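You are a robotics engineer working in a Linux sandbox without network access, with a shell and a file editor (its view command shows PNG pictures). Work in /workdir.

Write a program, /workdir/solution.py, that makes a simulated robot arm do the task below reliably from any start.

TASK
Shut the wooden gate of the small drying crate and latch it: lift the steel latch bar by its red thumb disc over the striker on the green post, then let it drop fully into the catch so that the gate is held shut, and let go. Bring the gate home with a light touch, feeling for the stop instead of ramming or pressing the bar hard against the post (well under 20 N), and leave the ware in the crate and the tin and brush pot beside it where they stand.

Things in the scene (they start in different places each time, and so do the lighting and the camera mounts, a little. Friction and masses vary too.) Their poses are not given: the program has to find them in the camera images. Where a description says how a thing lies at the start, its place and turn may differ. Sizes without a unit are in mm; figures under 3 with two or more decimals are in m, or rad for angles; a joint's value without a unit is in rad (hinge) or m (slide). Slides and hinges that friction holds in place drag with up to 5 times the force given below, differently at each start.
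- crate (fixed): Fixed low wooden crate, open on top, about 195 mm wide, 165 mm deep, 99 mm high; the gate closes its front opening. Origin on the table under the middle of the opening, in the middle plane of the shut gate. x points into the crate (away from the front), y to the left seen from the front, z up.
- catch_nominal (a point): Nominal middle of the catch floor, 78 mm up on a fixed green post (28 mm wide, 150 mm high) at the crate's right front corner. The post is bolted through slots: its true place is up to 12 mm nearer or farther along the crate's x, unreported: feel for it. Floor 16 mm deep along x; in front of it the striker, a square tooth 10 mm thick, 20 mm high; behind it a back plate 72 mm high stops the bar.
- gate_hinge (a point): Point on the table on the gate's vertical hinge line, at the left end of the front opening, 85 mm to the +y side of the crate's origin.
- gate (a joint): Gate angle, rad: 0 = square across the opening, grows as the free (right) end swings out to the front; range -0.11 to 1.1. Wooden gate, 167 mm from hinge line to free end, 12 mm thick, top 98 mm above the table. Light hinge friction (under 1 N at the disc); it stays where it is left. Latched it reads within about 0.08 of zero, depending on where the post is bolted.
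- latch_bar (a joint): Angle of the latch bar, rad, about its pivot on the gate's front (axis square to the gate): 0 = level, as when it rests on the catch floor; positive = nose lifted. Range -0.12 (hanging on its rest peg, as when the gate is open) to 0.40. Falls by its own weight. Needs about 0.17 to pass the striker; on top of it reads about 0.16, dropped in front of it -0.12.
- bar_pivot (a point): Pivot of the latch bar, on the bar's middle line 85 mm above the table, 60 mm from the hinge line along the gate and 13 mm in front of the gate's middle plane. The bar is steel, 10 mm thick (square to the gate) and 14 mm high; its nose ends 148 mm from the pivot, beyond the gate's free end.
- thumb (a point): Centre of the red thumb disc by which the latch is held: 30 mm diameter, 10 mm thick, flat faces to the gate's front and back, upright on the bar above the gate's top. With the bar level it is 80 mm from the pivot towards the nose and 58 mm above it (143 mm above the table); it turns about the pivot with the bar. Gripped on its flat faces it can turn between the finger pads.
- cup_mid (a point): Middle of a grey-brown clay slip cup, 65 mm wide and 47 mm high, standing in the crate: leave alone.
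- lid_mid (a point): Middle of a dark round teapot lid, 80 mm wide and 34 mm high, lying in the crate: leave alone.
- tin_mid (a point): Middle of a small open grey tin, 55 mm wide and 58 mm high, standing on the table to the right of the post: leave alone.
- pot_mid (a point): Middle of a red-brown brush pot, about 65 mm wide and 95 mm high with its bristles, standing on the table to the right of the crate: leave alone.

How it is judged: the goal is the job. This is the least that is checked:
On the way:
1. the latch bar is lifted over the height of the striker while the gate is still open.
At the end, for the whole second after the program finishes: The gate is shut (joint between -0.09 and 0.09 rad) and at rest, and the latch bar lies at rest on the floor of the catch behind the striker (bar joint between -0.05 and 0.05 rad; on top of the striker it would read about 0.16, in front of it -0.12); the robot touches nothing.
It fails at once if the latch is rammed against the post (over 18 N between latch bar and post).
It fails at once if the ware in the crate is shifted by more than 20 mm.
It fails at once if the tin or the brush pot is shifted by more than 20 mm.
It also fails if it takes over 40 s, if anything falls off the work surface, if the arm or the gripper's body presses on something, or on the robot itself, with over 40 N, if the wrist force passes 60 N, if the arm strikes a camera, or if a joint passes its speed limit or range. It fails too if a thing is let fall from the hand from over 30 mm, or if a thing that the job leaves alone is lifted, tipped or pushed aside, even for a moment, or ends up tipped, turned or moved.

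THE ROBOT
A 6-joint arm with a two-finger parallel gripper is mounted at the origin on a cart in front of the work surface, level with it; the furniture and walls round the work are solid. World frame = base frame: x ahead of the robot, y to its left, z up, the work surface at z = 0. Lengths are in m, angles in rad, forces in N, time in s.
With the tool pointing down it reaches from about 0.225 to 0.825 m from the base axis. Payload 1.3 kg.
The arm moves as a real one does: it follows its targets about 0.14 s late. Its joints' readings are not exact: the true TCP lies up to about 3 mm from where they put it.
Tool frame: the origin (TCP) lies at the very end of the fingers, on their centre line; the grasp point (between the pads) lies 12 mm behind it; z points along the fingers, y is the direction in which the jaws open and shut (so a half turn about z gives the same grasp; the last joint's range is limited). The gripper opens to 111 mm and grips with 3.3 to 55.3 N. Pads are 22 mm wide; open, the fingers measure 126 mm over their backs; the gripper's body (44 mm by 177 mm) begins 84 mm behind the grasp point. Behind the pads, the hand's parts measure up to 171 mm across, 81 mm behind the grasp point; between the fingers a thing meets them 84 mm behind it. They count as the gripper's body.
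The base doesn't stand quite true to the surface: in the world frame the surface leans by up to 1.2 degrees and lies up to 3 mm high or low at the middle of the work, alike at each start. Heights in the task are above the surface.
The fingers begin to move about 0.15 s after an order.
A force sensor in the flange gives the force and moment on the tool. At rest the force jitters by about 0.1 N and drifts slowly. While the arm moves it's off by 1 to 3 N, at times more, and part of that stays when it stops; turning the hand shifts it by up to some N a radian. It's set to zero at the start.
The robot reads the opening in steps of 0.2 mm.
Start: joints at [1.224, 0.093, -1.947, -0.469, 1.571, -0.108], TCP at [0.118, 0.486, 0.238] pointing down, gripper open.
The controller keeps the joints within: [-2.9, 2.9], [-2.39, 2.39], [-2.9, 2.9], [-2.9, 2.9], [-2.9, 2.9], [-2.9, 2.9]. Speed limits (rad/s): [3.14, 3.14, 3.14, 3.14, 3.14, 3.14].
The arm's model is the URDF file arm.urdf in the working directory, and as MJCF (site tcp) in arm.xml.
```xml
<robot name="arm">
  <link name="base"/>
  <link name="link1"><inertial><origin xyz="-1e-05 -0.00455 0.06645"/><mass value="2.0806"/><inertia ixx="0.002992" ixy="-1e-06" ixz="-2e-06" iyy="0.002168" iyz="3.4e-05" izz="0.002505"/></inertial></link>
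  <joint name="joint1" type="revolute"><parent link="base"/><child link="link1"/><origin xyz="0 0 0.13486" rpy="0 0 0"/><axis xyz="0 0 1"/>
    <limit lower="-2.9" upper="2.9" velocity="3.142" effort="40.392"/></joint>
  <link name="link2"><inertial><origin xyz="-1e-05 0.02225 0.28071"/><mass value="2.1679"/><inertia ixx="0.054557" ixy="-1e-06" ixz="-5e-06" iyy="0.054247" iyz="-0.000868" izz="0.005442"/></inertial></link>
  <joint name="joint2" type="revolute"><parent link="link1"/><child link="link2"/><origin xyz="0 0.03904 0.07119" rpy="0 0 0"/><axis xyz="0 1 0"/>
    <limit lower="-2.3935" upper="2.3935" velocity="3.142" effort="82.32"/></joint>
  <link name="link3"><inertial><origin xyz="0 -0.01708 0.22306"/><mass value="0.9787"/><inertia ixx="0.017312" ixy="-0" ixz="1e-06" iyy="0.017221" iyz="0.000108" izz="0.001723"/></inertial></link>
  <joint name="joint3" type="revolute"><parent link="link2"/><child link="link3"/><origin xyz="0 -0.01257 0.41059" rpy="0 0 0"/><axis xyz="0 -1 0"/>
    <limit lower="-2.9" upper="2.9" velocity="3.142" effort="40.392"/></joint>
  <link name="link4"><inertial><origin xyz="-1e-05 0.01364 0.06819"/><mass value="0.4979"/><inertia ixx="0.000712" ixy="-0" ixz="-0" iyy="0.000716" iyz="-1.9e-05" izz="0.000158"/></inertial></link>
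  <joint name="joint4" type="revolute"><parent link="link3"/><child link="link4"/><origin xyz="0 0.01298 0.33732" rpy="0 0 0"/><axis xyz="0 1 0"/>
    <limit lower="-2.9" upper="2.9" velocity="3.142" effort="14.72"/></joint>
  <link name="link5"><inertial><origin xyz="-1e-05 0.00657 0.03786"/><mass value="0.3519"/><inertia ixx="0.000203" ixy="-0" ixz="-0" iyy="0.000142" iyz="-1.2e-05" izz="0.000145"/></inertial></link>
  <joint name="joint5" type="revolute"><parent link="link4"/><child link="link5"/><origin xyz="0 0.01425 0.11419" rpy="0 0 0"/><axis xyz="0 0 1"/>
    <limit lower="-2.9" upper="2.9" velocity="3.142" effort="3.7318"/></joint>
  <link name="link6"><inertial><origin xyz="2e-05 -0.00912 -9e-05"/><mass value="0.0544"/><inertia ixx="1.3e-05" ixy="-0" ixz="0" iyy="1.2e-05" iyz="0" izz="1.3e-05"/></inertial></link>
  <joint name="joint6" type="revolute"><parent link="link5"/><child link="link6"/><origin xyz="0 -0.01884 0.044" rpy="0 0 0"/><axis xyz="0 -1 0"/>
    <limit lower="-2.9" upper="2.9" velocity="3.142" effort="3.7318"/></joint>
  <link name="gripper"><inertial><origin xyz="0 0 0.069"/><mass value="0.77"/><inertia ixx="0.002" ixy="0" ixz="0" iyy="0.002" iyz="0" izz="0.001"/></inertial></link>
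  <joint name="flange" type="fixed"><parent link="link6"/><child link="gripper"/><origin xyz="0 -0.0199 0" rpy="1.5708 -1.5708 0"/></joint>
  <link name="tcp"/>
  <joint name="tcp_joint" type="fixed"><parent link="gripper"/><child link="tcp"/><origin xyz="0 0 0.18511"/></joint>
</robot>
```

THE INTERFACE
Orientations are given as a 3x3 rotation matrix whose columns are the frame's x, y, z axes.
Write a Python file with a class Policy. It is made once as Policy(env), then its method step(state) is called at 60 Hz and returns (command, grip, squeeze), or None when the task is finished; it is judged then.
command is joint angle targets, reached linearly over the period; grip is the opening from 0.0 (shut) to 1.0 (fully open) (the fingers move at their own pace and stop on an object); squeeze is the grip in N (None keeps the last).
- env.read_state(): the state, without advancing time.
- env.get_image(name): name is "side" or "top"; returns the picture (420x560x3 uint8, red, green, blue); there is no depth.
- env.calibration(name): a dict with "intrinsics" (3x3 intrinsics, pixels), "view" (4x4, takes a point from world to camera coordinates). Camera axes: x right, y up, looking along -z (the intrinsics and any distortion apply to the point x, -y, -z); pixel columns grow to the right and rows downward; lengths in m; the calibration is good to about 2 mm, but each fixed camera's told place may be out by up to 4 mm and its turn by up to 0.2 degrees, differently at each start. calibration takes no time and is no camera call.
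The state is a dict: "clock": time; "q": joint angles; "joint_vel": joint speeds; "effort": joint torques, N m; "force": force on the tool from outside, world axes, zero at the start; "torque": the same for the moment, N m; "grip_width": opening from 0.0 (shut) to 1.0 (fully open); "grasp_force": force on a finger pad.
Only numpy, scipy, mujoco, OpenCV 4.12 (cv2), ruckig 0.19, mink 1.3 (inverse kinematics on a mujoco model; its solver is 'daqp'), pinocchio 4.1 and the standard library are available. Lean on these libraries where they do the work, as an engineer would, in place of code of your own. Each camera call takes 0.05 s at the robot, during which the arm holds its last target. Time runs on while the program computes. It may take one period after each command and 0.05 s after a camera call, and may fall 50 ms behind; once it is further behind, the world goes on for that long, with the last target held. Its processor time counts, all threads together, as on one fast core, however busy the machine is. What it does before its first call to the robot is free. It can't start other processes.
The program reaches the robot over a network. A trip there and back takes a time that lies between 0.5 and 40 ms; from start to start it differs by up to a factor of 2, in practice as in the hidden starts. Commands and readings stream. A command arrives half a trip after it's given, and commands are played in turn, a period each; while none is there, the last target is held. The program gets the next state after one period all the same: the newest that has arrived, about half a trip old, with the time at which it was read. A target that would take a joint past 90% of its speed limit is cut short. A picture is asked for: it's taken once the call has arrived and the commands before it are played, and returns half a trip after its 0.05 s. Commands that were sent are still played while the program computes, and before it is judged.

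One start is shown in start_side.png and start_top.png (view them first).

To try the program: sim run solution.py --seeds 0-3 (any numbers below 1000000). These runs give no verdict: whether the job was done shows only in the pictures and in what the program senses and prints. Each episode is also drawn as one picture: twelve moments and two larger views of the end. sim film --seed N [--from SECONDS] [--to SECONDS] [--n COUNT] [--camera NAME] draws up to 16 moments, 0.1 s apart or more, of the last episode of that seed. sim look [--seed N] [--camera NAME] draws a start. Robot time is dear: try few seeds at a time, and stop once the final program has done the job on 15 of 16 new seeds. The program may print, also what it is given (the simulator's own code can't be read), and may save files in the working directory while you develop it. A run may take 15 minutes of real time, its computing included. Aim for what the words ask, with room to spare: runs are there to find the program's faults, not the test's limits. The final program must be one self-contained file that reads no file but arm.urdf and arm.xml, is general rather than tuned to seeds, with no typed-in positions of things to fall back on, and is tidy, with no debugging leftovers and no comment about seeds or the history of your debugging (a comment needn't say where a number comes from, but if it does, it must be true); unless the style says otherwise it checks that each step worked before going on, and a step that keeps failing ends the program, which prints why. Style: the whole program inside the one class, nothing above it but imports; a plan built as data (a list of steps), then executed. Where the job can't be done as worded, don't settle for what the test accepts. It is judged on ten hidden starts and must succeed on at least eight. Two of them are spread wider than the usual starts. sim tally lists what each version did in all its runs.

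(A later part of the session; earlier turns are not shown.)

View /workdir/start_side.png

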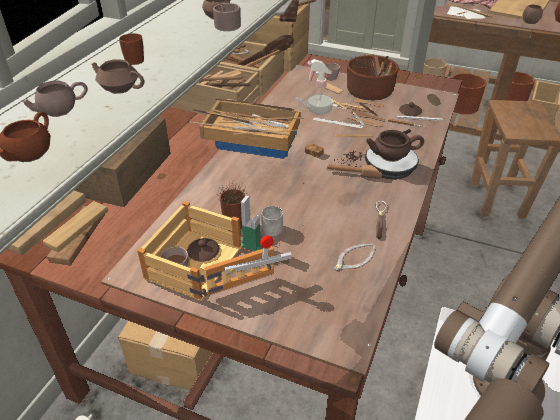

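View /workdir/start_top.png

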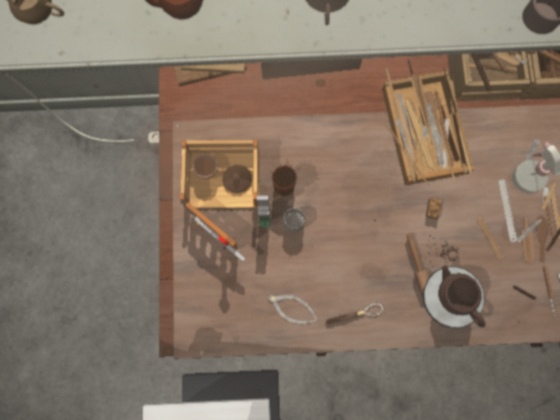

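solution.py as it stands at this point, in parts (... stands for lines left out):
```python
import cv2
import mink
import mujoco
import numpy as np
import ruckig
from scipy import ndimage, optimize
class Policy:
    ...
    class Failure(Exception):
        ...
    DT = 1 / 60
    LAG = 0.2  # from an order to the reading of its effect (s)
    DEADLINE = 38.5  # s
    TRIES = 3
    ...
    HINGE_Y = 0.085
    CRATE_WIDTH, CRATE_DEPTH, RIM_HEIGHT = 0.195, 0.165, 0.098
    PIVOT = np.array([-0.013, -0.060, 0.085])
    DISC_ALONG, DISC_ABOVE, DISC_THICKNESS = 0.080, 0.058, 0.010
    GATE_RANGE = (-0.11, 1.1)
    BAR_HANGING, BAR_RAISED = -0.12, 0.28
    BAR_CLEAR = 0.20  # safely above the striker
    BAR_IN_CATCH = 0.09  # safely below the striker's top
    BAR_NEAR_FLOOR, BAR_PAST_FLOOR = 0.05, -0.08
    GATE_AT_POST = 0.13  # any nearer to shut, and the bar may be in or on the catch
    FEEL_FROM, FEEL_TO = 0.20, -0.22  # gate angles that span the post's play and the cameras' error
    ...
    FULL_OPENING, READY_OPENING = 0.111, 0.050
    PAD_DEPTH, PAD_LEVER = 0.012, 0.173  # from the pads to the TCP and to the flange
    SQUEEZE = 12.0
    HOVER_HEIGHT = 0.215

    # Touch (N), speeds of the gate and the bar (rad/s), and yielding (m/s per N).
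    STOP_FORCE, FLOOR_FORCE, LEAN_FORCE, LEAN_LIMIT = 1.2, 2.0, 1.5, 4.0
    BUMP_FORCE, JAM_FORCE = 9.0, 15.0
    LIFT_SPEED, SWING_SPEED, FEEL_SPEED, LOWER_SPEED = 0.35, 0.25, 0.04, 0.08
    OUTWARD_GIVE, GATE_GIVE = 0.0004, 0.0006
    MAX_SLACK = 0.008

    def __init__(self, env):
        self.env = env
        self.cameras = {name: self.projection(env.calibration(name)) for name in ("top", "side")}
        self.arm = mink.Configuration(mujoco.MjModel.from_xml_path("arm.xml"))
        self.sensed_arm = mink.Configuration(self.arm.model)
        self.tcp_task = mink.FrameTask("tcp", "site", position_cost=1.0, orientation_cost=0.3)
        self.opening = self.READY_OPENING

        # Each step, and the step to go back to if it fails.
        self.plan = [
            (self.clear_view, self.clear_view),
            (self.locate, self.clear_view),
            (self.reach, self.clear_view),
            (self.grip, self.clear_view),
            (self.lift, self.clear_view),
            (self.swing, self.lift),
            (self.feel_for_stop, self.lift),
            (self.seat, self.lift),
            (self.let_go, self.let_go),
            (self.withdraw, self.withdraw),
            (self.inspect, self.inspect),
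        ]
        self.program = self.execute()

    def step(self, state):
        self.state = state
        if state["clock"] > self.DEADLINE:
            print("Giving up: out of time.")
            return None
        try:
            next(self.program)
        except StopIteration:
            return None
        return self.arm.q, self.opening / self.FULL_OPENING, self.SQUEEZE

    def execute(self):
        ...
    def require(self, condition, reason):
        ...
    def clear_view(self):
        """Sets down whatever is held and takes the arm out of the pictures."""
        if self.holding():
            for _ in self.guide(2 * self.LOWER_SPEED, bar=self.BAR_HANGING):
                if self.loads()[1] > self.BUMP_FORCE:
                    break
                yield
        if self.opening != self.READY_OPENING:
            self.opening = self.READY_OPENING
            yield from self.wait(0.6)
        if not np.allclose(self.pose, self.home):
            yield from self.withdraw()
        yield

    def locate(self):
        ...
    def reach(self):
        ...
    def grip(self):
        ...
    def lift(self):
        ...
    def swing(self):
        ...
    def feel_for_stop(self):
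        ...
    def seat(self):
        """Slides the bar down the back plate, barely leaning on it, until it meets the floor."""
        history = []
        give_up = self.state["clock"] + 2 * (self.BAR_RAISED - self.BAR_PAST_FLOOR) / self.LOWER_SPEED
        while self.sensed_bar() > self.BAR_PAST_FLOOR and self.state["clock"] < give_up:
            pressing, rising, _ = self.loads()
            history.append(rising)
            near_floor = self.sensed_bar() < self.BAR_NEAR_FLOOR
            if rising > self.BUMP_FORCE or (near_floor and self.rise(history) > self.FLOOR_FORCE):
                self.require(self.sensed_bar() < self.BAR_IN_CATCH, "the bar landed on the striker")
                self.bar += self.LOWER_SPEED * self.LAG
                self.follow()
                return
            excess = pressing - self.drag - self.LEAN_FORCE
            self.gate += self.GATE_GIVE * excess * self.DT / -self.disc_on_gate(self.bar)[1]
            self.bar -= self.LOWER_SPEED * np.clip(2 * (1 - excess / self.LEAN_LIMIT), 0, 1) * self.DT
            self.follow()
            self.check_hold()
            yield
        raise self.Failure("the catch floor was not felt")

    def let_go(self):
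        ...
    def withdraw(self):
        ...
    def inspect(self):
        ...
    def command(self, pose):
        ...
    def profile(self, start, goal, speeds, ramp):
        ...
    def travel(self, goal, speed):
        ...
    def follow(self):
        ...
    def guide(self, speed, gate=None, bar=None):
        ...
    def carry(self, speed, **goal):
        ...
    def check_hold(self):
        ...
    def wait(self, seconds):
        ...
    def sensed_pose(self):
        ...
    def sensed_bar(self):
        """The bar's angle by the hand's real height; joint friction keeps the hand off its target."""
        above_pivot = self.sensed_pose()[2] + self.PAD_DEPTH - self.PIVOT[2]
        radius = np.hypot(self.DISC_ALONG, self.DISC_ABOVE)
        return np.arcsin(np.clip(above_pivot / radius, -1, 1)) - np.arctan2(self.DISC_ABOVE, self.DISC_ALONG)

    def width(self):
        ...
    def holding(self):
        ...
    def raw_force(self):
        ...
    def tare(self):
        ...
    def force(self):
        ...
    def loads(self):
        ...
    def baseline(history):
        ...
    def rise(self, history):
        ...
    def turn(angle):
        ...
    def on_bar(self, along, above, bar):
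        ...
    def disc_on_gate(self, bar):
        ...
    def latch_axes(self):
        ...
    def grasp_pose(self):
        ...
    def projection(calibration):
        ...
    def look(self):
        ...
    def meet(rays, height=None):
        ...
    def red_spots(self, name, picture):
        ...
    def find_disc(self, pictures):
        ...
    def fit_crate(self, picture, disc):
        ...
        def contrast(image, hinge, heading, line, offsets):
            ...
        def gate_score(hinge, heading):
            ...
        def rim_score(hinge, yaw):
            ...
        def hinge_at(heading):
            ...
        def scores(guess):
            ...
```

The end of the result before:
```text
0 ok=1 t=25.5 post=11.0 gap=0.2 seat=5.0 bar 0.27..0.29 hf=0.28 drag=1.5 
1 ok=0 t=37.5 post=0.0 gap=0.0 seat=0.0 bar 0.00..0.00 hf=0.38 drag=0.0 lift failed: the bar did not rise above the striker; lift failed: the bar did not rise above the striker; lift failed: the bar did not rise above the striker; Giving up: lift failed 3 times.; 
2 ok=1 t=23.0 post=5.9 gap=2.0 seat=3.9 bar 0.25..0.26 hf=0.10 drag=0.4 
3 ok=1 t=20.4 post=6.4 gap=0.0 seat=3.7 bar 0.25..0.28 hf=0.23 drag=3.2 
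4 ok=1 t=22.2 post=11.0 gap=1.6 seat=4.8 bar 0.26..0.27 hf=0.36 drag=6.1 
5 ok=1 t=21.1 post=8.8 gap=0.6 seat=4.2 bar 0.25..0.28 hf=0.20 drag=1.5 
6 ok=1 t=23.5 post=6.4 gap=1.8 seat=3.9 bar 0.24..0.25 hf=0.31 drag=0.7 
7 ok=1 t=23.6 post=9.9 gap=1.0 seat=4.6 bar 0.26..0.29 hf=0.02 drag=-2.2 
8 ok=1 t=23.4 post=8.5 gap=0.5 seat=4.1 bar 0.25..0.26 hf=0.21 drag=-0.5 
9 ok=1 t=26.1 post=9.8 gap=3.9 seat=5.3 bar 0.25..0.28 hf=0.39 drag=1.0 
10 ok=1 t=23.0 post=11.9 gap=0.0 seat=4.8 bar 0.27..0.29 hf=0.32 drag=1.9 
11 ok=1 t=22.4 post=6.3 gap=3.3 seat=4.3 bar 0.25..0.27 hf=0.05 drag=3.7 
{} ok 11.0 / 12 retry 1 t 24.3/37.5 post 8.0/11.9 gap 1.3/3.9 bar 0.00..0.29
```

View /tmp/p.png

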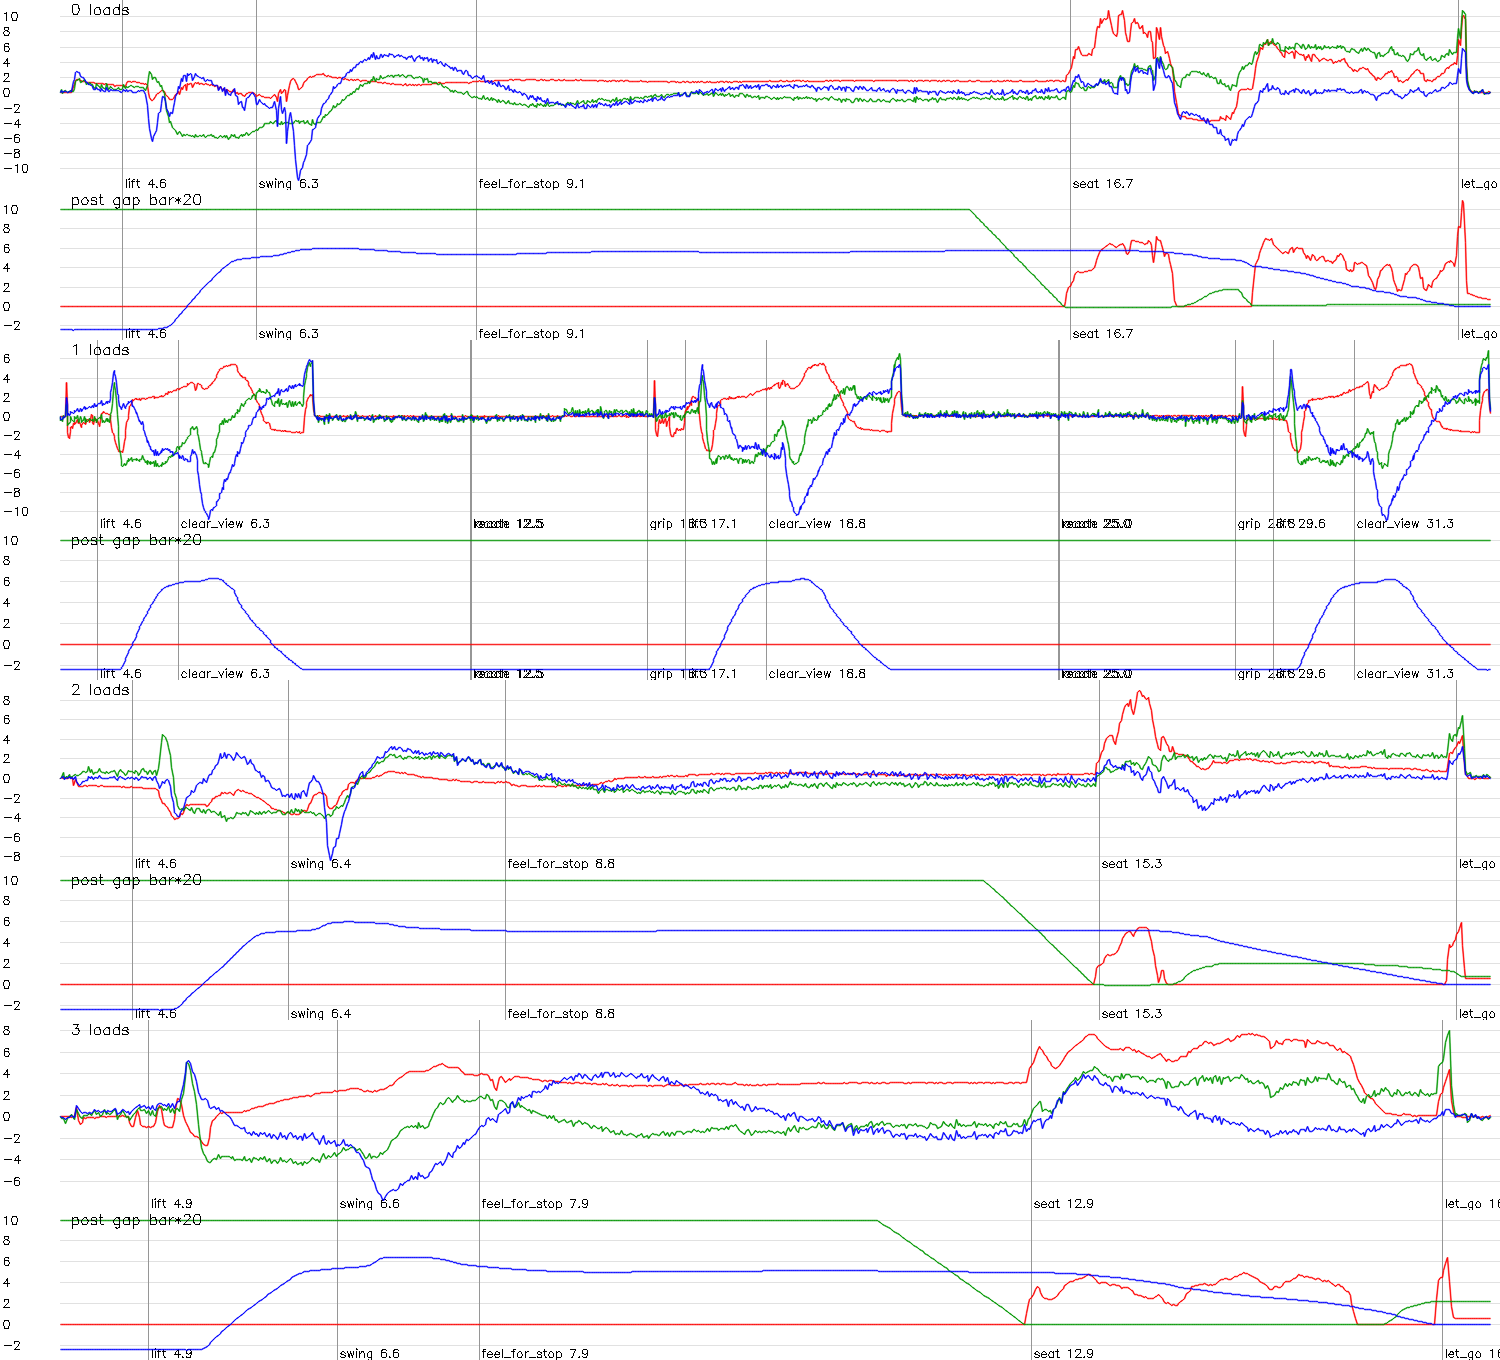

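```bash
cd /workdir; cp solution.py exp.py; python - <<'E'
s=open('exp.py').read()
def rep(a,b):
    global s
    assert s.count(a)==1,a
    s=s.replace(a,b)
rep("    MAX_SLACK = 0.008","    MAX_SLACK = 0.008\n    KI=0;KP=0;KICK=0;BACK=1;TM=.015;ND=10;SLOW=1;KG=8;LEAK=0")
rep("        self.opening = self.READY_OPENING\n\n        # Each","        self.opening = self.READY_OPENING\n        self.hist=[];self.trim=np.zeros(6);self.lead=np.zeros(6)\n\n        # Each")
rep("        return self.arm.q, self.opening","""        q=self.arm.q;self.hist=(self.hist or [q]*self.ND)[1:]+[q]
        err=(self.hist[0]-state['q'])*[1,1,1,1,0,0]*self.holding()
        B=np.array([.003,.0055,.0053,.004,0,0])*self.KICK
        lead=np.clip(self.lead+self.KG*(q-self.hist[-2]),-B,B)
        self.trim=np.clip(self.trim+self.KI*err*self.DT+lead-self.lead-self.LEAK*self.trim*self.DT,-self.TM,self.TM)*(1 if self.holding() else .9);self.lead=lead
        return q+self.trim+self.KP*err, self.opening""")
a=s.index('''        """The bar's angle by the hand''');b=s.index('    def width')
s=s[:a]+'''        error = (self.sensed_pose() - self.pose)[:3]
        return self.bar + self.latch_axes()[1] @ error / np.hypot(self.DISC_ALONG, self.DISC_ABOVE)

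'''+s[b:]
rep("        give_up =","        g0=self.gate\n        give_up =")
rep("            self.bar -= self.LOWER_SPEED *","            self.gate=min(self.gate,g0+self.BACK)\n            self.bar -= (self.SLOW if near_floor else 1)*self.LOWER_SPEED *")
open('exp.py','w').write(s)
E
python mock.py exp 32 '{}' 'dict(KI=3)' 'dict(KI=3,KP=.5)' 'dict(KI=3,KP=.5,BACK=.012)' 'dict(KI=3,KICK=.8,BACK=.012)' 'dict(KI=4,KP=.7,KICK=.7,BACK=.012)' 'dict(KI=5,KP=.7,BACK=.012,SLOW=.5)' 'dict(BACK=.02,LEAN_LIMIT=100)'| cut -c1-200
```

```text
10 ok=1 t=23.0 post=11.9 gap=0.0 seat=4.8 bar 0.27..0.29 hf=0.32 drag=1.9 
15 ok=0 t=38.5 post=0.7 gap=0.0 seat=0.0 bar 0.23..0.27 hf=0.33 drag=0.0 swing failed: the latch is jammed; lift failed: the latch is jammed; swing failed: the latch is jammed; lift failed: the latch 
18 ok=0 t=37.8 post=0.0 gap=0.0 seat=0.0 bar 0.00..0.00 hf=0.30 drag=0.0 swing failed: the latch is jammed; lift failed: the latch is jammed; swing failed: the latch is jammed; lift failed: the latch 
19 ok=1 t=33.8 post=11.5 gap=0.5 seat=4.2 bar 0.27..0.32 hf=0.36 drag=4.9 swing failed: the latch is jammed; lift failed: the latch is jammed; 
21 ok=1 t=25.2 post=11.0 gap=1.2 seat=5.0 bar 0.27..0.29 hf=0.20 drag=0.8 
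23 ok=1 t=35.8 post=5.6 gap=3.9 seat=4.1 bar 0.26..0.30 hf=0.11 drag=-0.8 swing failed: the latch is jammed; lift failed: the latch is jammed; 
29 ok=1 t=17.6 post=4.9 gap=4.4 seat=4.4 bar 0.27..0.29 hf=0.19 drag=2.3 
31 ok=1 t=21.5 post=6.7 gap=5.6 seat=4.4 bar 0.24..0.25 hf=0.04 drag=1.2 
{} ok 30.0 / 32 retry 4 t 24.1/38.5 post 7.9/11.9 gap 1.6/5.6 bar 0.00..0.34
0 ok=0 t=26.9 post=9.3 gap=56.6 seat=6.8 bar 0.25..0.31 hf=0.28 drag=-3.9 seat failed: the bar landed on the striker; 
1 ok=1 t=18.8 post=19.4 gap=4.3 seat=2.9 bar 0.24..0.28 hf=0.38 drag=4.5 seat failed: the latch is jammed; lift failed: the latch is jammed; locate failed: at post; locate failed: at post; locate fail
2 ok=0 t=33.7 post=10.1 gap=44.0 seat=11.3 bar 0.21..0.28 hf=0.10 drag=-2.3 seat failed: the bar landed on the striker; seat failed: the catch floor was not felt; 
4 ok=0 t=37.4 post=0.0 gap=0.0 seat=0.0 bar 0.00..0.00 hf=0.36 drag=0.0 swing failed: the latch is jammed; lift failed: the latch is jammed; swing failed: the latch is jammed; lift failed: the latch i
5 ok=1 t=37.7 post=16.1 gap=38.2 seat=12.9 bar 0.21..0.30 hf=0.20 drag=1.2 seat failed: the catch floor was not felt; seat failed: the catch floor was not felt; seat failed: the latch is jammed; Givin
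6 ok=0 t=20.5 post=11.0 gap=17.2 seat=1.4 bar 0.24..0.26 hf=0.31 drag=0.2 seat failed: the bar landed on the striker; lift failed: the bar did not rise above the striker; locate failed: at post; locat
7 ok=0 t=15.4 post=0.0 gap=52.7 seat=3.2 bar 0.23..0.28 hf=0.02 drag=-3.4 
8 ok=0 t=25.9 post=0.0 gap=47.8 seat=9.6 bar 0.20..0.27 hf=0.21 drag=-4.7 seat failed: the catch floor was not felt; 
9 ok=0 t=30.8 post=11.3 gap=64.1 seat=7.3 bar 0.25..0.30 hf=0.39 drag=-4.4 seat failed: the bar landed on the striker; 
10 ok=0 t=25.6 post=9.7 gap=40.9 seat=8.2 bar 0.24..0.32 hf=0.32 drag=-4.0 seat failed: the bar landed on the striker; 
11 ok=0 t=33.9 post=0.0 gap=47.0 seat=13.7 bar 0.19..0.28 hf=0.05 drag=1.4 seat failed: the catch floor was not felt; seat failed: the catch floor was not felt; seat failed: the catch floor was not fe
13 ok=0 t=25.3 post=0.0 gap=50.4 seat=9.9 bar 0.23..0.30 hf=0.28 drag=0.6 seat failed: the catch floor was not felt; 
14 ok=0 t=34.2 post=0.0 gap=41.9 seat=14.8 bar 0.24..0.29 hf=0.35 drag=-3.6 seat failed: the catch floor was not felt; seat failed: the catch floor was not felt; 
15 ok=0 t=28.7 post=8.2 gap=29.5 seat=3.8 bar 0.23..0.24 hf=0.33 drag=2.8 swing failed: the latch is jammed; lift failed: the latch is jammed; 
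16 ok=1 t=21.8 post=19.9 gap=4.2 seat=3.0 bar 0.25..0.28 hf=0.40 drag=2.0 seat failed: the latch is jammed; lift failed: the latch is jammed; locate failed: at post; locate failed: at post; locate fai
17 ok=0 t=17.1 post=11.4 gap=17.7 seat=1.4 bar 0.23..0.30 hf=0.20 drag=2.1 seat failed: the bar landed on the striker; lift failed: the bar did not rise above the striker; locate failed: at post; loca
18 ok=0 t=27.6 post=5.0 gap=42.5 seat=9.1 bar 0.21..0.27 hf=0.30 drag=-3.6 seat failed: the catch floor was not felt; 
19 ok=0 t=15.2 post=0.0 gap=39.1 seat=3.4 bar 0.23..0.25 hf=0.36 drag=4.5 
20 ok=0 t=16.4 post=0.0 gap=34.1 seat=3.2 bar 0.23..0.29 hf=0.06 drag=-2.7 
22 ok=0 t=17.3 post=0.0 gap=43.5 seat=3.6 bar 0.23..0.26 hf=0.39 drag=2.7 
23 ok=0 t=36.9 post=0.0 gap=46.7 seat=14.9 bar 0.21..0.27 hf=0.11 drag=-2.9 seat failed: the catch floor was not felt; seat failed: the catch floor was not felt; 
24 ok=1 t=20.2 post=20.2 gap=1.8 seat=2.1 bar 0.25..0.29 hf=0.40 drag=6.8 seat failed: the latch is jammed; lift failed: the latch is jammed; locate failed: at post; locate failed: at post; locate fai
25 ok=0 t=17.2 post=0.0 gap=32.7 seat=4.5 bar 0.20..0.22 hf=0.45 drag=-5.0 
26 ok=1 t=22.1 post=11.8 gap=5.6 seat=3.4 bar 0.22..0.27 hf=0.29 drag=-0.8 
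27 ok=1 t=21.9 post=11.6 gap=0.0 seat=0.5 bar 0.19..0.24 hf=0.02 drag=2.2 seat failed: the latch is jammed; lift failed: the latch is jammed; locate failed: at post; locate failed: at post; locate fai
28 ok=0 t=16.9 post=9.7 gap=19.2 seat=1.7 bar 0.23..0.29 hf=0.40 drag=3.9 seat failed: the bar landed on the striker; lift failed: the bar did not rise above the striker; locate failed: at post; locat
29 ok=1 t=16.4 post=5.9 gap=9.5 seat=3.8 bar 0.26..0.31 hf=0.19 drag=1.9 
30 ok=0 t=38.0 post=0.0 gap=45.2 seat=15.1 bar 0.22..0.27 hf=0.16 drag=4.0 seat failed: the catch floor was not felt; seat failed: the catch floor was not felt; seat failed: the catch floor was not fe
31 ok=0 t=38.5 post=10.7 gap=23.5 seat=1.5 bar 0.25..0.26 hf=0.04 drag=1.3 seat failed: the bar landed on the striker; lift failed: the bar did not rise above the striker; lift failed: the latch is ja
dict(KI=3) ok 10.0 / 32 retry 22 t 25.2/38.5 post 7.1/20.2 gap 28.2/64.1 bar 0.00..0.32
0 ok=0 t=34.7 post=12.1 gap=55.3 seat=11.9 bar 0.26..0.30 hf=0.28 drag=-2.2 seat failed: the bar landed on the striker; seat failed: the catch floor was not felt; seat failed: the catch floor was not 
1 ok=1 t=19.6 post=14.1 gap=3.4 seat=3.5 bar 0.25..0.29 hf=0.38 drag=5.0 seat failed: the latch is jammed; lift failed: the latch is jammed; locate failed: at post; locate failed: at post; locate fail
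4 ok=0 t=38.5 post=0.0 gap=32.5 seat=4.3 bar 0.25..0.26 hf=0.36 drag=4.3 swing failed: the latch is jammed; lift failed: the latch is jammed; swing failed: the latch is jammed; lift failed: the latch 
5 ok=1 t=19.3 post=13.9 gap=0.0 seat=0.5 bar 0.23..0.27 hf=0.20 drag=1.4 seat failed: the latch is jammed; lift failed: the latch is jammed; locate failed: at post; locate failed: at post; locate fail
7 ok=0 t=15.3 post=0.0 gap=50.7 seat=3.0 bar 0.25..0.29 hf=0.02 drag=-3.4 
8 ok=0 t=33.1 post=0.0 gap=44.2 seat=13.9 bar 0.23..0.26 hf=0.21 drag=-3.5 seat failed: the catch floor was not felt; seat failed: the catch floor was not felt; 
9 ok=0 t=20.3 post=12.4 gap=14.3 seat=1.4 bar 0.25..0.30 hf=0.39 drag=0.3 seat failed: the bar landed on the striker; lift failed: the latch is jammed; locate failed: at post; locate failed: at post; 
10 ok=1 t=20.6 post=19.2 gap=0.0 seat=0.6 bar 0.25..0.30 hf=0.32 drag=0.8 seat failed: the latch is jammed; lift failed: the latch is jammed; locate failed: at post; locate failed: at post; locate fai
11 ok=1 t=29.9 post=11.3 gap=44.4 seat=8.6 bar 0.19..0.26 hf=0.05 drag=2.9 seat failed: the catch floor was not felt; 
12 ok=1 t=19.0 post=12.6 gap=0.0 seat=0.5 bar 0.26..0.29 hf=0.31 drag=1.7 seat failed: the latch is jammed; lift failed: the latch is jammed; locate failed: at post; locate failed: at post; locate fai
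13 ok=0 t=24.4 post=0.0 gap=49.0 seat=9.2 bar 0.21..0.28 hf=0.28 drag=0.4 seat failed: the catch floor was not felt; 
14 ok=0 t=25.8 post=0.0 gap=40.5 seat=9.4 bar 0.24..0.28 hf=0.35 drag=-1.2 seat failed: the catch floor was not felt; 
15 ok=1 t=20.4 post=21.0 gap=2.7 seat=1.9 bar 0.23..0.27 hf=0.33 drag=2.8 seat failed: the latch is jammed; lift failed: the latch is jammed; locate failed: at post; locate failed: at post; locate fai
16 ok=1 t=21.4 post=20.3 gap=1.1 seat=2.5 bar 0.26..0.28 hf=0.40 drag=1.8 seat failed: the latch is jammed; lift failed: the latch is jammed; locate failed: at post; locate failed: at post; locate fai
17 ok=1 t=20.0 post=7.0 gap=5.2 seat=3.9 bar 0.24..0.29 hf=0.20 drag=2.5 
18 ok=1 t=23.4 post=6.3 gap=4.9 seat=4.5 bar 0.24..0.26 hf=0.30 drag=-0.9 
19 ok=0 t=32.8 post=0.0 gap=41.6 seat=14.3 bar 0.23..0.33 hf=0.36 drag=2.0 seat failed: the catch floor was not felt; seat failed: the catch floor was not felt; seat failed: the catch floor was not fe
20 ok=0 t=16.0 post=0.0 gap=35.5 seat=3.2 bar 0.26..0.27 hf=0.06 drag=-2.7 
21 ok=1 t=24.1 post=13.8 gap=0.9 seat=2.6 bar 0.26..0.30 hf=0.20 drag=1.1 seat failed: the latch is jammed; lift failed: the latch is jammed; locate failed: at post; locate failed: at post; locate fai
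22 ok=0 t=17.3 post=0.0 gap=43.2 seat=3.8 bar 0.24..0.26 hf=0.39 drag=2.8 
23 ok=0 t=29.1 post=0.0 gap=40.9 seat=9.4 bar 0.23..0.27 hf=0.11 drag=-2.6 seat failed: the catch floor was not felt; 
25 ok=0 t=25.5 post=0.0 gap=35.0 seat=9.9 bar 0.15..0.25 hf=0.45 drag=-5.1 seat failed: the catch floor was not felt; 
28 ok=1 t=18.1 post=9.7 gap=0.0 seat=0.6 bar 0.24..0.28 hf=0.40 drag=6.6 seat failed: the latch is jammed; lift failed: the latch is jammed; locate failed: at post; locate failed: at post; locate fail
29 ok=1 t=16.7 post=6.2 gap=5.1 seat=3.8 bar 0.27..0.29 hf=0.19 drag=2.7 
30 ok=0 t=38.5 post=0.0 gap=38.5 seat=14.1 bar 0.23..0.26 hf=0.16 drag=1.4 seat failed: the catch floor was not felt; seat failed: the catch floor was not felt; seat failed: the catch floor was not fe
31 ok=0 t=21.4 post=9.9 gap=26.7 seat=6.1 bar 0.20..0.26 hf=0.04 drag=0.1 seat failed: the bar landed on the striker; 
dict(KI=3,KP=.5) ok 18.0 / 32 retry 20 t 23.8/38.5 post 7.4/21.0 gap 19.7/55.3 bar 0.15..0.33
0 ok=0 t=36.2 post=12.1 gap=54.7 seat=12.9 bar 0.26..0.30 hf=0.28 drag=-3.2 seat failed: the bar landed on the striker; seat failed: the catch floor was not felt; seat failed: the catch floor was not 
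1 ok=1 t=19.6 post=14.1 gap=3.4 seat=3.5 bar 0.25..0.29 hf=0.38 drag=5.0 seat failed: the latch is jammed; lift failed: the latch is jammed; locate failed: at post; locate failed: at post; locate fail
4 ok=0 t=38.5 post=0.0 gap=32.5 seat=4.3 bar 0.25..0.26 hf=0.36 drag=4.3 swing failed: the latch is jammed; lift failed: the latch is jammed; swing failed: the latch is jammed; lift failed: the latch 
5 ok=1 t=19.3 post=13.9 gap=0.0 seat=0.5 bar 0.23..0.27 hf=0.20 drag=1.4 seat failed: the latch is jammed; lift failed: the latch is jammed; locate failed: at post; locate failed: at post; locate fail
7 ok=0 t=15.3 post=0.0 gap=50.7 seat=3.0 bar 0.25..0.29 hf=0.02 drag=-3.4 
8 ok=0 t=33.1 post=0.0 gap=44.2 seat=13.9 bar 0.23..0.26 hf=0.21 drag=-3.5 seat failed: the catch floor was not felt; seat failed: the catch floor was not felt; 
9 ok=0 t=20.3 post=12.4 gap=14.3 seat=1.4 bar 0.25..0.30 hf=0.39 drag=0.3 seat failed: the bar landed on the striker; lift failed: the latch is jammed; locate failed: at post; locate failed: at post; 
10 ok=1 t=20.6 post=19.2 gap=0.0 seat=0.6 bar 0.25..0.30 hf=0.32 drag=0.8 seat failed: the latch is jammed; lift failed: the latch is jammed; locate failed: at post; locate failed: at post; locate fai
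11 ok=1 t=30.5 post=10.8 gap=44.4 seat=9.3 bar 0.19..0.26 hf=0.05 drag=2.9 seat failed: the catch floor was not felt; 
12 ok=1 t=19.1 post=13.2 gap=0.0 seat=0.5 bar 0.26..0.29 hf=0.31 drag=1.7 seat failed: the latch is jammed; lift failed: the latch is jammed; locate failed: at post; locate failed: at post; locate fai
13 ok=0 t=24.4 post=0.0 gap=49.0 seat=9.2 bar 0.21..0.28 hf=0.28 drag=0.4 seat failed: the catch floor was not felt; 
14 ok=0 t=25.8 post=0.0 gap=40.5 seat=9.4 bar 0.24..0.28 hf=0.35 drag=-1.2 seat failed: the catch floor was not felt; 
15 ok=1 t=20.4 post=22.0 gap=2.2 seat=1.9 bar 0.23..0.27 hf=0.33 drag=2.8 seat failed: the latch is jammed; lift failed: the latch is jammed; locate failed: at post; locate failed: at post; locate fai
16 ok=1 t=21.3 post=18.7 gap=0.7 seat=2.7 bar 0.26..0.28 hf=0.40 drag=1.8 seat failed: the latch is jammed; lift failed: the latch is jammed; locate failed: at post; locate failed: at post; locate fai
17 ok=1 t=19.7 post=10.2 gap=4.5 seat=2.6 bar 0.24..0.29 hf=0.20 drag=2.5 seat failed: the latch is jammed; lift failed: the latch is jammed; locate failed: at post; locate failed: at post; locate fai
18 ok=1 t=23.8 post=6.8 gap=4.2 seat=4.8 bar 0.24..0.26 hf=0.30 drag=-0.9 
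19 ok=0 t=32.8 post=0.0 gap=41.6 seat=14.3 bar 0.23..0.33 hf=0.36 drag=2.0 seat failed: the catch floor was not felt; seat failed: the catch floor was not felt; seat failed: the catch floor was not fe
20 ok=0 t=16.0 post=0.0 gap=35.5 seat=3.2 bar 0.26..0.27 hf=0.06 drag=-2.7 
22 ok=0 t=17.3 post=0.0 gap=43.2 seat=3.8 bar 0.24..0.26 hf=0.39 drag=2.8 
23 ok=0 t=38.5 post=0.0 gap=41.5 seat=16.8 bar 0.21..0.27 hf=0.11 drag=-2.6 seat failed: the catch floor was not felt; seat failed: the catch floor was not felt; seat failed: the catch floor was not f
25 ok=0 t=25.5 post=0.0 gap=35.0 seat=9.9 bar 0.15..0.25 hf=0.45 drag=-5.1 seat failed: the catch floor was not felt; 
28 ok=1 t=18.1 post=9.7 gap=0.0 seat=0.6 bar 0.24..0.28 hf=0.40 drag=6.6 seat failed: the latch is jammed; lift failed: the latch is jammed; locate failed: at post; locate failed: at post; locate fail
29 ok=1 t=16.7 post=6.2 gap=5.1 seat=3.8 bar 0.27..0.29 hf=0.19 drag=2.7 
30 ok=0 t=38.5 post=0.0 gap=38.5 seat=14.1 bar 0.23..0.26 hf=0.16 drag=1.4 seat failed: the catch floor was not felt; seat failed: the catch floor was not felt; seat failed: the catch floor was not fe
31 ok=0 t=21.4 post=9.9 gap=26.7 seat=6.1 bar 0.20..0.26 hf=0.04 drag=0.1 seat failed: the bar landed on the striker; 
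dict(KI=3,KP=.5,BACK=.012) ok 18.0 / 32 retry 20 t 24.3/38.5 post 7.5/22.0 gap 19.5/54.7 bar 0.15..0.33
0 ok=0 t=38.5 post=0.0 gap=0.0 seat=0.0 bar 0.00..0.00 hf=0.28 drag=0.0 swing failed: the latch is jammed; lift failed: the latch is jammed; swing failed: the latch is jammed; lift failed: the latch i
2 ok=0 t=36.5 post=9.6 gap=40.7 seat=10.9 bar 0.22..0.28 hf=0.10 drag=-2.8 seat failed: the bar landed on the striker; seat failed: the catch floor was not felt; seat failed: the catch floor was not f
3 ok=0 t=16.5 post=7.1 gap=29.5 seat=3.7 bar 0.25..0.30 hf=0.23 drag=2.1 
4 ok=0 t=37.8 post=0.0 gap=0.0 seat=0.0 bar 0.00..0.00 hf=0.36 drag=0.0 swing failed: the latch is jammed; lift failed: the latch is jammed; swing failed: the latch is jammed; lift failed: the latch i
5 ok=0 t=32.6 post=7.5 gap=40.4 seat=14.4 bar 0.19..0.29 hf=0.20 drag=0.2 seat failed: the catch floor was not felt; seat failed: the catch floor was not felt; seat failed: the catch floor was not fel
6 ok=0 t=32.9 post=10.0 gap=43.7 seat=11.2 bar 0.22..0.28 hf=0.31 drag=-0.9 seat failed: the bar landed on the striker; seat failed: the catch floor was not felt; seat failed: the catch floor was not 
7 ok=0 t=15.3 post=0.0 gap=52.9 seat=3.2 bar 0.24..0.28 hf=0.02 drag=-3.5 
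8 ok=0 t=18.2 post=0.0 gap=44.9 seat=4.8 bar 0.24..0.26 hf=0.21 drag=-4.0 
9 ok=0 t=18.4 post=0.0 gap=52.5 seat=4.5 bar 0.28..0.30 hf=0.39 drag=-1.1 
10 ok=0 t=23.1 post=9.3 gap=39.0 seat=5.9 bar 0.23..0.30 hf=0.32 drag=-3.8 seat failed: the bar landed on the striker; 
11 ok=0 t=37.8 post=0.0 gap=50.9 seat=17.7 bar 0.20..0.24 hf=0.05 drag=1.1 seat failed: the catch floor was not felt; seat failed: the catch floor was not felt; seat failed: the catch floor was not fe
12 ok=0 t=34.5 post=8.4 gap=36.5 seat=16.2 bar 0.22..0.30 hf=0.31 drag=-3.6 seat failed: the bar landed on the striker; seat failed: the catch floor was not felt; seat failed: the catch floor was not 
13 ok=0 t=24.2 post=0.0 gap=51.4 seat=9.4 bar 0.19..0.29 hf=0.28 drag=0.1 seat failed: the catch floor was not felt; 
14 ok=0 t=33.8 post=0.0 gap=40.3 seat=14.6 bar 0.24..0.30 hf=0.35 drag=-1.7 seat failed: the catch floor was not felt; seat failed: the catch floor was not felt; seat failed: the catch floor was not f
15 ok=0 t=38.5 post=6.9 gap=8.4 seat=1.8 bar 0.22..0.29 hf=0.33 drag=0.4 swing failed: the latch is jammed; lift failed: the latch is jammed; swing failed: the latch is jammed; lift failed: the latch 
16 ok=0 t=23.3 post=10.5 gap=34.1 seat=6.4 bar 0.24..0.29 hf=0.40 drag=-3.8 seat failed: the bar landed on the striker; 
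17 ok=0 t=28.9 post=8.3 gap=29.1 seat=10.3 bar 0.22..0.32 hf=0.20 drag=0.1 seat failed: the bar landed on the striker; seat failed: the catch floor was not felt; seat failed: the catch floor was not f
18 ok=0 t=38.5 post=10.0 gap=23.6 seat=1.6 bar 0.23..0.27 hf=0.30 drag=-1.2 swing failed: the latch is jammed; lift failed: the latch is jammed; swing failed: the latch is jammed; lift failed: the lat
19 ok=0 t=14.9 post=0.0 gap=40.0 seat=3.2 bar 0.24..0.27 hf=0.36 drag=4.8 
20 ok=0 t=16.1 post=0.0 gap=35.6 seat=3.2 bar 0.23..0.29 hf=0.06 drag=-2.7 
21 ok=0 t=32.8 post=0.0 gap=58.0 seat=13.9 bar 0.24..0.28 hf=0.20 drag=-3.1 seat failed: the catch floor was not felt; seat failed: the catch floor was not felt; seat failed: the catch floor was not f
22 ok=0 t=27.7 post=0.0 gap=48.2 seat=11.2 bar 0.25..0.28 hf=0.39 drag=0.3 seat failed: the catch floor was not felt; 
23 ok=0 t=38.5 post=0.0 gap=46.9 seat=15.8 bar 0.22..0.27 hf=0.11 drag=-2.9 seat failed: the catch floor was not felt; seat failed: the catch floor was not felt; seat failed: the catch floor was not f
24 ok=1 t=20.4 post=11.9 gap=0.0 seat=0.3 bar 0.25..0.31 hf=0.40 drag=6.2 seat failed: the latch is jammed; lift failed: the latch is jammed; locate failed: at post; locate failed: at post; locate fai
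25 ok=0 t=17.3 post=9.0 gap=29.7 seat=4.5 bar 0.21..0.23 hf=0.45 drag=-1.1 
26 ok=1 t=22.5 post=8.3 gap=5.7 seat=3.7 bar 0.24..0.28 hf=0.29 drag=-0.5 
27 ok=1 t=26.5 post=16.0 gap=0.1 seat=6.4 bar 0.19..0.24 hf=0.02 drag=3.1 seat failed: the latch is jammed; lift failed: the latch is jammed; locate failed: at post; locate failed: at post; locate fai
28 ok=0 t=29.6 post=8.1 gap=37.2 seat=12.2 bar 0.24..0.32 hf=0.40 drag=2.0 seat failed: the bar landed on the striker; seat failed: the catch floor was not felt; seat failed: the catch floor was not f
29 ok=1 t=20.2 post=8.5 gap=8.1 seat=5.3 bar 0.23..0.32 hf=0.19 drag=0.6 seat failed: the bar landed on the striker; 
30 ok=0 t=38.5 post=0.0 gap=41.6 seat=14.3 bar 0.21..0.25 hf=0.16 drag=0.5 seat failed: the catch floor was not felt; seat failed: the catch floor was not felt; Giving up: out of time.; 
dict(KI=3,KICK=.8,BACK=.012) ok 6.0 / 32 retry 22 t 27.5/38.5 post 5.2/16.0 gap 30.3/58.0 bar 0.00..0.32
0 ok=0 t=33.9 post=0.0 gap=53.8 seat=14.5 bar 0.26..0.29 hf=0.28 drag=-3.1 seat failed: the catch floor was not felt; seat failed: the catch floor was not felt; seat failed: the catch floor was not fe
1 ok=0 t=26.4 post=10.0 gap=27.5 seat=8.9 bar 0.23..0.31 hf=0.38 drag=1.6 seat failed: the bar landed on the striker; seat failed: the catch floor was not felt; seat failed: the bar landed on the stri
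4 ok=1 t=18.0 post=15.4 gap=0.0 seat=0.3 bar 0.24..0.28 hf=0.36 drag=5.0 seat failed: the latch is jammed; lift failed: the latch is jammed; locate failed: at post; locate failed: at post; locate fail
5 ok=0 t=32.1 post=8.8 gap=41.1 seat=14.0 bar 0.22..0.28 hf=0.20 drag=-2.0 seat failed: the catch floor was not felt; seat failed: the catch floor was not felt; seat failed: the catch floor was not fe
6 ok=0 t=35.6 post=0.5 gap=43.2 seat=14.2 bar 0.22..0.26 hf=0.31 drag=1.7 seat failed: the catch floor was not felt; seat failed: the catch floor was not felt; seat failed: the catch floor was not fel
7 ok=0 t=33.9 post=0.0 gap=54.7 seat=13.9 bar 0.23..0.28 hf=0.02 drag=-3.4 seat failed: the catch floor was not felt; seat failed: the catch floor was not felt; seat failed: the catch floor was not fe
9 ok=0 t=18.3 post=0.0 gap=54.8 seat=4.6 bar 0.28..0.29 hf=0.39 drag=-2.0 
12 ok=0 t=31.5 post=9.3 gap=34.7 seat=13.5 bar 0.24..0.28 hf=0.31 drag=-0.1 seat failed: the bar landed on the striker; seat failed: the catch floor was not felt; seat failed: the catch floor was not 
13 ok=0 t=32.1 post=0.0 gap=52.2 seat=14.7 bar 0.19..0.30 hf=0.28 drag=1.5 seat failed: the catch floor was not felt; seat failed: the catch floor was not felt; 
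14 ok=0 t=25.4 post=0.0 gap=39.8 seat=9.4 bar 0.25..0.28 hf=0.35 drag=-3.8 seat failed: the catch floor was not felt; 
15 ok=1 t=31.7 post=10.9 gap=0.0 seat=0.3 bar 0.23..0.27 hf=0.33 drag=2.2 swing failed: the latch is jammed; lift failed: the latch is jammed; seat failed: the latch is jammed; lift failed: the latch 
17 ok=0 t=29.3 post=8.9 gap=29.0 seat=11.2 bar 0.22..0.30 hf=0.20 drag=-0.0 seat failed: the bar landed on the striker; seat failed: the catch floor was not felt; seat failed: the catch floor was not 
18 ok=1 t=34.4 post=8.9 gap=3.2 seat=3.5 bar 0.24..0.25 hf=0.30 drag=-1.0 swing failed: the latch is jammed; lift failed: the latch is jammed; 
19 ok=0 t=31.8 post=12.6 gap=44.1 seat=11.9 bar 0.25..0.30 hf=0.36 drag=2.3 seat failed: the bar landed on the striker; seat failed: the catch floor was not felt; seat failed: the catch floor was not 
20 ok=0 t=24.9 post=8.1 gap=36.6 seat=8.2 bar 0.24..0.28 hf=0.06 drag=-2.5 seat failed: the catch floor was not felt; 
21 ok=0 t=32.7 post=0.0 gap=57.3 seat=14.2 bar 0.24..0.28 hf=0.20 drag=-2.9 seat failed: the catch floor was not felt; seat failed: the catch floor was not felt; seat failed: the catch floor was not f
22 ok=0 t=17.6 post=0.0 gap=42.9 seat=4.1 bar 0.26..0.28 hf=0.39 drag=3.5 
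23 ok=0 t=36.2 post=0.0 gap=47.4 seat=14.8 bar 0.22..0.27 hf=0.11 drag=-2.7 seat failed: the catch floor was not felt; seat failed: the catch floor was not felt; seat failed: the catch floor was not f
24 ok=0 t=28.8 post=0.0 gap=39.9 seat=13.1 bar 0.25..0.27 hf=0.40 drag=-0.5 seat failed: the catch floor was not felt; 
25 ok=0 t=16.3 post=0.0 gap=31.0 seat=4.0 bar 0.25..0.26 hf=0.45 drag=-1.3 
26 ok=0 t=27.0 post=0.0 gap=45.9 seat=10.4 bar 0.20..0.28 hf=0.29 drag=-5.6 seat failed: the catch floor was not felt; 
28 ok=1 t=18.0 post=11.8 gap=0.0 seat=0.3 bar 0.24..0.27 hf=0.40 drag=6.7 seat failed: the latch is jammed; lift failed: the latch is jammed; locate failed: at post; locate failed: at post; locate fai
29 ok=1 t=15.9 post=4.4 gap=6.4 seat=3.4 bar 0.28..0.31 hf=0.19 drag=2.4 
30 ok=0 t=28.4 post=0.0 gap=38.2 seat=9.3 bar 0.19..0.25 hf=0.16 drag=2.1 seat failed: the catch floor was not felt; 
31 ok=0 t=34.9 post=23.2 gap=26.9 seat=1.9 bar 0.23..0.24 hf=0.04 drag=2.1 seat failed: the latch is jammed; lift failed: the latch is jammed; lift failed: the latch is jammed; lift failed: the latch 
dict(KI=4,KP=.7,KICK=.7,BACK=.012) ok 12.0 / 32 retry 21 t 26.6/36.2 post 5.9/23.2 gap 26.9/57.3 bar 0.19..0.31
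0 ok=0 t=30.9 post=0.0 gap=47.4 seat=4.2 bar 0.25..0.29 hf=0.28 drag=0.5 swing failed: the latch is jammed; lift failed: the latch is jammed; 
1 ok=1 t=19.6 post=11.1 gap=2.5 seat=3.3 bar 0.26..0.29 hf=0.38 drag=4.2 seat failed: the latch is jammed; lift failed: the latch is jammed; locate failed: at post; locate failed: at post; locate fail
2 ok=0 t=38.5 post=0.0 gap=43.0 seat=18.8 bar 0.22..0.27 hf=0.10 drag=-2.1 seat failed: the catch floor was not felt; seat failed: the catch floor was not felt; Giving up: out of time.; 
3 ok=1 t=21.0 post=9.3 gap=5.0 seat=4.5 bar 0.25..0.28 hf=0.23 drag=3.0 
4 ok=0 t=16.1 post=0.0 gap=34.4 seat=3.2 bar 0.25..0.26 hf=0.36 drag=3.6 
5 ok=0 t=16.6 post=5.5 gap=33.2 seat=4.4 bar 0.23..0.28 hf=0.20 drag=1.7 
6 ok=0 t=18.8 post=0.0 gap=40.7 seat=4.8 bar 0.24..0.24 hf=0.31 drag=-0.3 
7 ok=0 t=15.8 post=0.0 gap=45.8 seat=2.9 bar 0.24..0.29 hf=0.02 drag=-3.2 
8 ok=0 t=17.7 post=0.0 gap=42.8 seat=4.3 bar 0.24..0.28 hf=0.21 drag=-1.2 
9 ok=0 t=19.1 post=0.0 gap=55.0 seat=5.2 bar 0.30..0.30 hf=0.39 drag=-1.1 
10 ok=0 t=23.4 post=10.5 gap=38.0 seat=6.2 bar 0.25..0.30 hf=0.32 drag=-4.0 seat failed: the bar landed on the striker; 
11 ok=1 t=20.6 post=10.5 gap=0.0 seat=0.6 bar 0.23..0.26 hf=0.05 drag=2.7 seat failed: the latch is jammed; lift failed: the latch is jammed; locate failed: at post; locate failed: at post; locate fai
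13 ok=0 t=33.8 post=0.0 gap=51.5 seat=16.5 bar 0.20..0.29 hf=0.28 drag=4.2 seat failed: the catch floor was not felt; seat failed: the catch floor was not felt; 
14 ok=0 t=26.2 post=0.0 gap=40.8 seat=10.3 bar 0.26..0.28 hf=0.35 drag=-4.0 seat failed: the catch floor was not felt; 
15 ok=0 t=28.3 post=0.0 gap=31.9 seat=3.4 bar 0.22..0.23 hf=0.33 drag=-0.3 swing failed: the latch is jammed; lift failed: the latch is jammed; 
16 ok=1 t=20.1 post=23.4 gap=0.1 seat=1.9 bar 0.25..0.28 hf=0.40 drag=2.6 seat failed: the latch is jammed; lift failed: the latch is jammed; locate failed: at post; locate failed: at post; locate fai
17 ok=0 t=33.3 post=10.3 gap=29.0 seat=14.8 bar 0.24..0.30 hf=0.20 drag=-0.4 seat failed: the bar landed on the striker; seat failed: the catch floor was not felt; seat failed: the catch floor was not
18 ok=0 t=36.6 post=0.0 gap=0.0 seat=0.0 bar 0.00..0.00 hf=0.30 drag=0.0 swing failed: the latch is jammed; lift failed: the latch is jammed; swing failed: the latch is jammed; lift failed: the latch 
19 ok=0 t=17.7 post=10.8 gap=26.6 seat=3.8 bar 0.24..0.26 hf=0.36 drag=3.6 
20 ok=1 t=23.8 post=13.9 gap=2.5 seat=6.1 bar 0.25..0.28 hf=0.06 drag=-2.3 
21 ok=0 t=38.5 post=0.0 gap=0.0 seat=0.0 bar 0.26..0.31 hf=0.20 drag=0.0 swing failed: the latch is jammed; lift failed: the latch is jammed; swing failed: the latch is jammed; lift failed: the latch 
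22 ok=0 t=16.7 post=0.0 gap=44.5 seat=3.2 bar 0.25..0.27 hf=0.39 drag=3.3 
23 ok=0 t=38.5 post=0.0 gap=47.6 seat=20.5 bar 0.23..0.26 hf=0.11 drag=-2.4 seat failed: the catch floor was not felt; seat failed: the catch floor was not felt; Giving up: out of time.; 
24 ok=0 t=19.3 post=0.0 gap=38.9 seat=6.1 bar 0.25..0.26 hf=0.40 drag=2.6 
25 ok=0 t=17.4 post=0.0 gap=33.8 seat=5.0 bar 0.26..0.26 hf=0.45 drag=-5.0 
26 ok=0 t=19.8 post=0.0 gap=41.9 seat=5.8 bar 0.23..0.27 hf=0.29 drag=-5.1 
27 ok=1 t=21.6 post=12.7 gap=0.0 seat=0.5 bar 0.20..0.23 hf=0.02 drag=2.2 seat failed: the latch is jammed; lift failed: the latch is jammed; locate failed: at post; locate failed: at post; locate fai
28 ok=1 t=18.1 post=14.0 gap=0.0 seat=0.4 bar 0.26..0.29 hf=0.40 drag=6.7 seat failed: the latch is jammed; lift failed: the latch is jammed; locate failed: at post; locate failed: at post; locate fai
29 ok=0 t=22.4 post=9.5 gap=11.4 seat=6.2 bar 0.27..0.33 hf=0.19 drag=2.4 seat failed: the bar landed on the striker; seat failed: the bar landed on the striker; seat failed: the bar landed on the str
30 ok=0 t=28.5 post=0.0 gap=43.6 seat=10.5 bar 0.22..0.25 hf=0.16 drag=1.6 seat failed: the catch floor was not felt; 
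31 ok=1 t=19.3 post=17.6 gap=7.1 seat=1.6 bar 0.21..0.24 hf=0.04 drag=1.2 seat failed: the bar landed on the striker; lift failed: the latch is jammed; locate failed: at post; locate failed: at post; 
dict(KI=5,KP=.7,BACK=.012,SLOW=.5) ok 9.0 / 32 retry 18 t 23.7/38.5 post 5.2/23.4 gap 26.2/55.0 bar 0.00..0.33
0 ok=1 t=25.1 post=13.2 gap=0.2 seat=4.6 bar 0.27..0.29 hf=0.28 drag=1.5 
4 ok=1 t=18.0 post=13.5 gap=0.0 seat=0.7 bar 0.26..0.27 hf=0.36 drag=6.1 seat failed: the latch is jammed; lift failed: the latch is jammed; locate failed: at post; locate failed: at post; locate fail
8 ok=1 t=23.4 post=12.1 gap=0.0 seat=4.1 bar 0.25..0.26 hf=0.21 drag=-0.5 
9 ok=1 t=25.2 post=11.5 gap=0.2 seat=4.3 bar 0.25..0.28 hf=0.39 drag=1.0 
10 ok=1 t=22.2 post=11.7 gap=0.0 seat=4.0 bar 0.27..0.29 hf=0.32 drag=1.9 
15 ok=0 t=38.5 post=0.7 gap=0.0 seat=0.0 bar 0.23..0.27 hf=0.33 drag=0.0 swing failed: the latch is jammed; lift failed: the latch is jammed; swing failed: the latch is jammed; lift failed: the latch 
16 ok=1 t=22.3 post=13.5 gap=0.0 seat=4.3 bar 0.25..0.26 hf=0.40 drag=2.4 
18 ok=0 t=37.8 post=0.0 gap=0.0 seat=0.0 bar 0.00..0.00 hf=0.30 drag=0.0 swing failed: the latch is jammed; lift failed: the latch is jammed; swing failed: the latch is jammed; lift failed: the latch 
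19 ok=1 t=33.3 post=9.1 gap=0.4 seat=3.6 bar 0.27..0.32 hf=0.36 drag=4.9 swing failed: the latch is jammed; lift failed: the latch is jammed; 
23 ok=1 t=35.2 post=7.3 gap=3.2 seat=3.5 bar 0.26..0.30 hf=0.11 drag=-0.8 swing failed: the latch is jammed; lift failed: the latch is jammed; 
24 ok=1 t=19.6 post=13.5 gap=0.0 seat=0.9 bar 0.27..0.28 hf=0.40 drag=6.4 seat failed: the latch is jammed; lift failed: the latch is jammed; locate failed: at post; locate failed: at post; locate fai
25 ok=1 t=20.8 post=13.5 gap=0.0 seat=4.0 bar 0.23..0.27 hf=0.45 drag=0.3 
27 ok=1 t=23.4 post=13.9 gap=0.1 seat=3.8 bar 0.23..0.23 hf=0.02 drag=3.6 
28 ok=1 t=16.4 post=14.6 gap=0.0 seat=0.7 bar 0.25..0.33 hf=0.40 drag=6.7 seat failed: the latch is jammed; lift failed: the latch is jammed; locate failed: at post; locate failed: at post; locate fai
30 ok=1 t=23.4 post=11.2 gap=0.2 seat=3.7 bar 0.25..0.26 hf=0.16 drag=4.8 
dict(BACK=.02,LEAN_LIMIT=100) ok 30.0 / 32 retry 7 t 23.4/38.5 post 9.7/14.6 gap 0.5/3.2 bar 0.00..0.34
```

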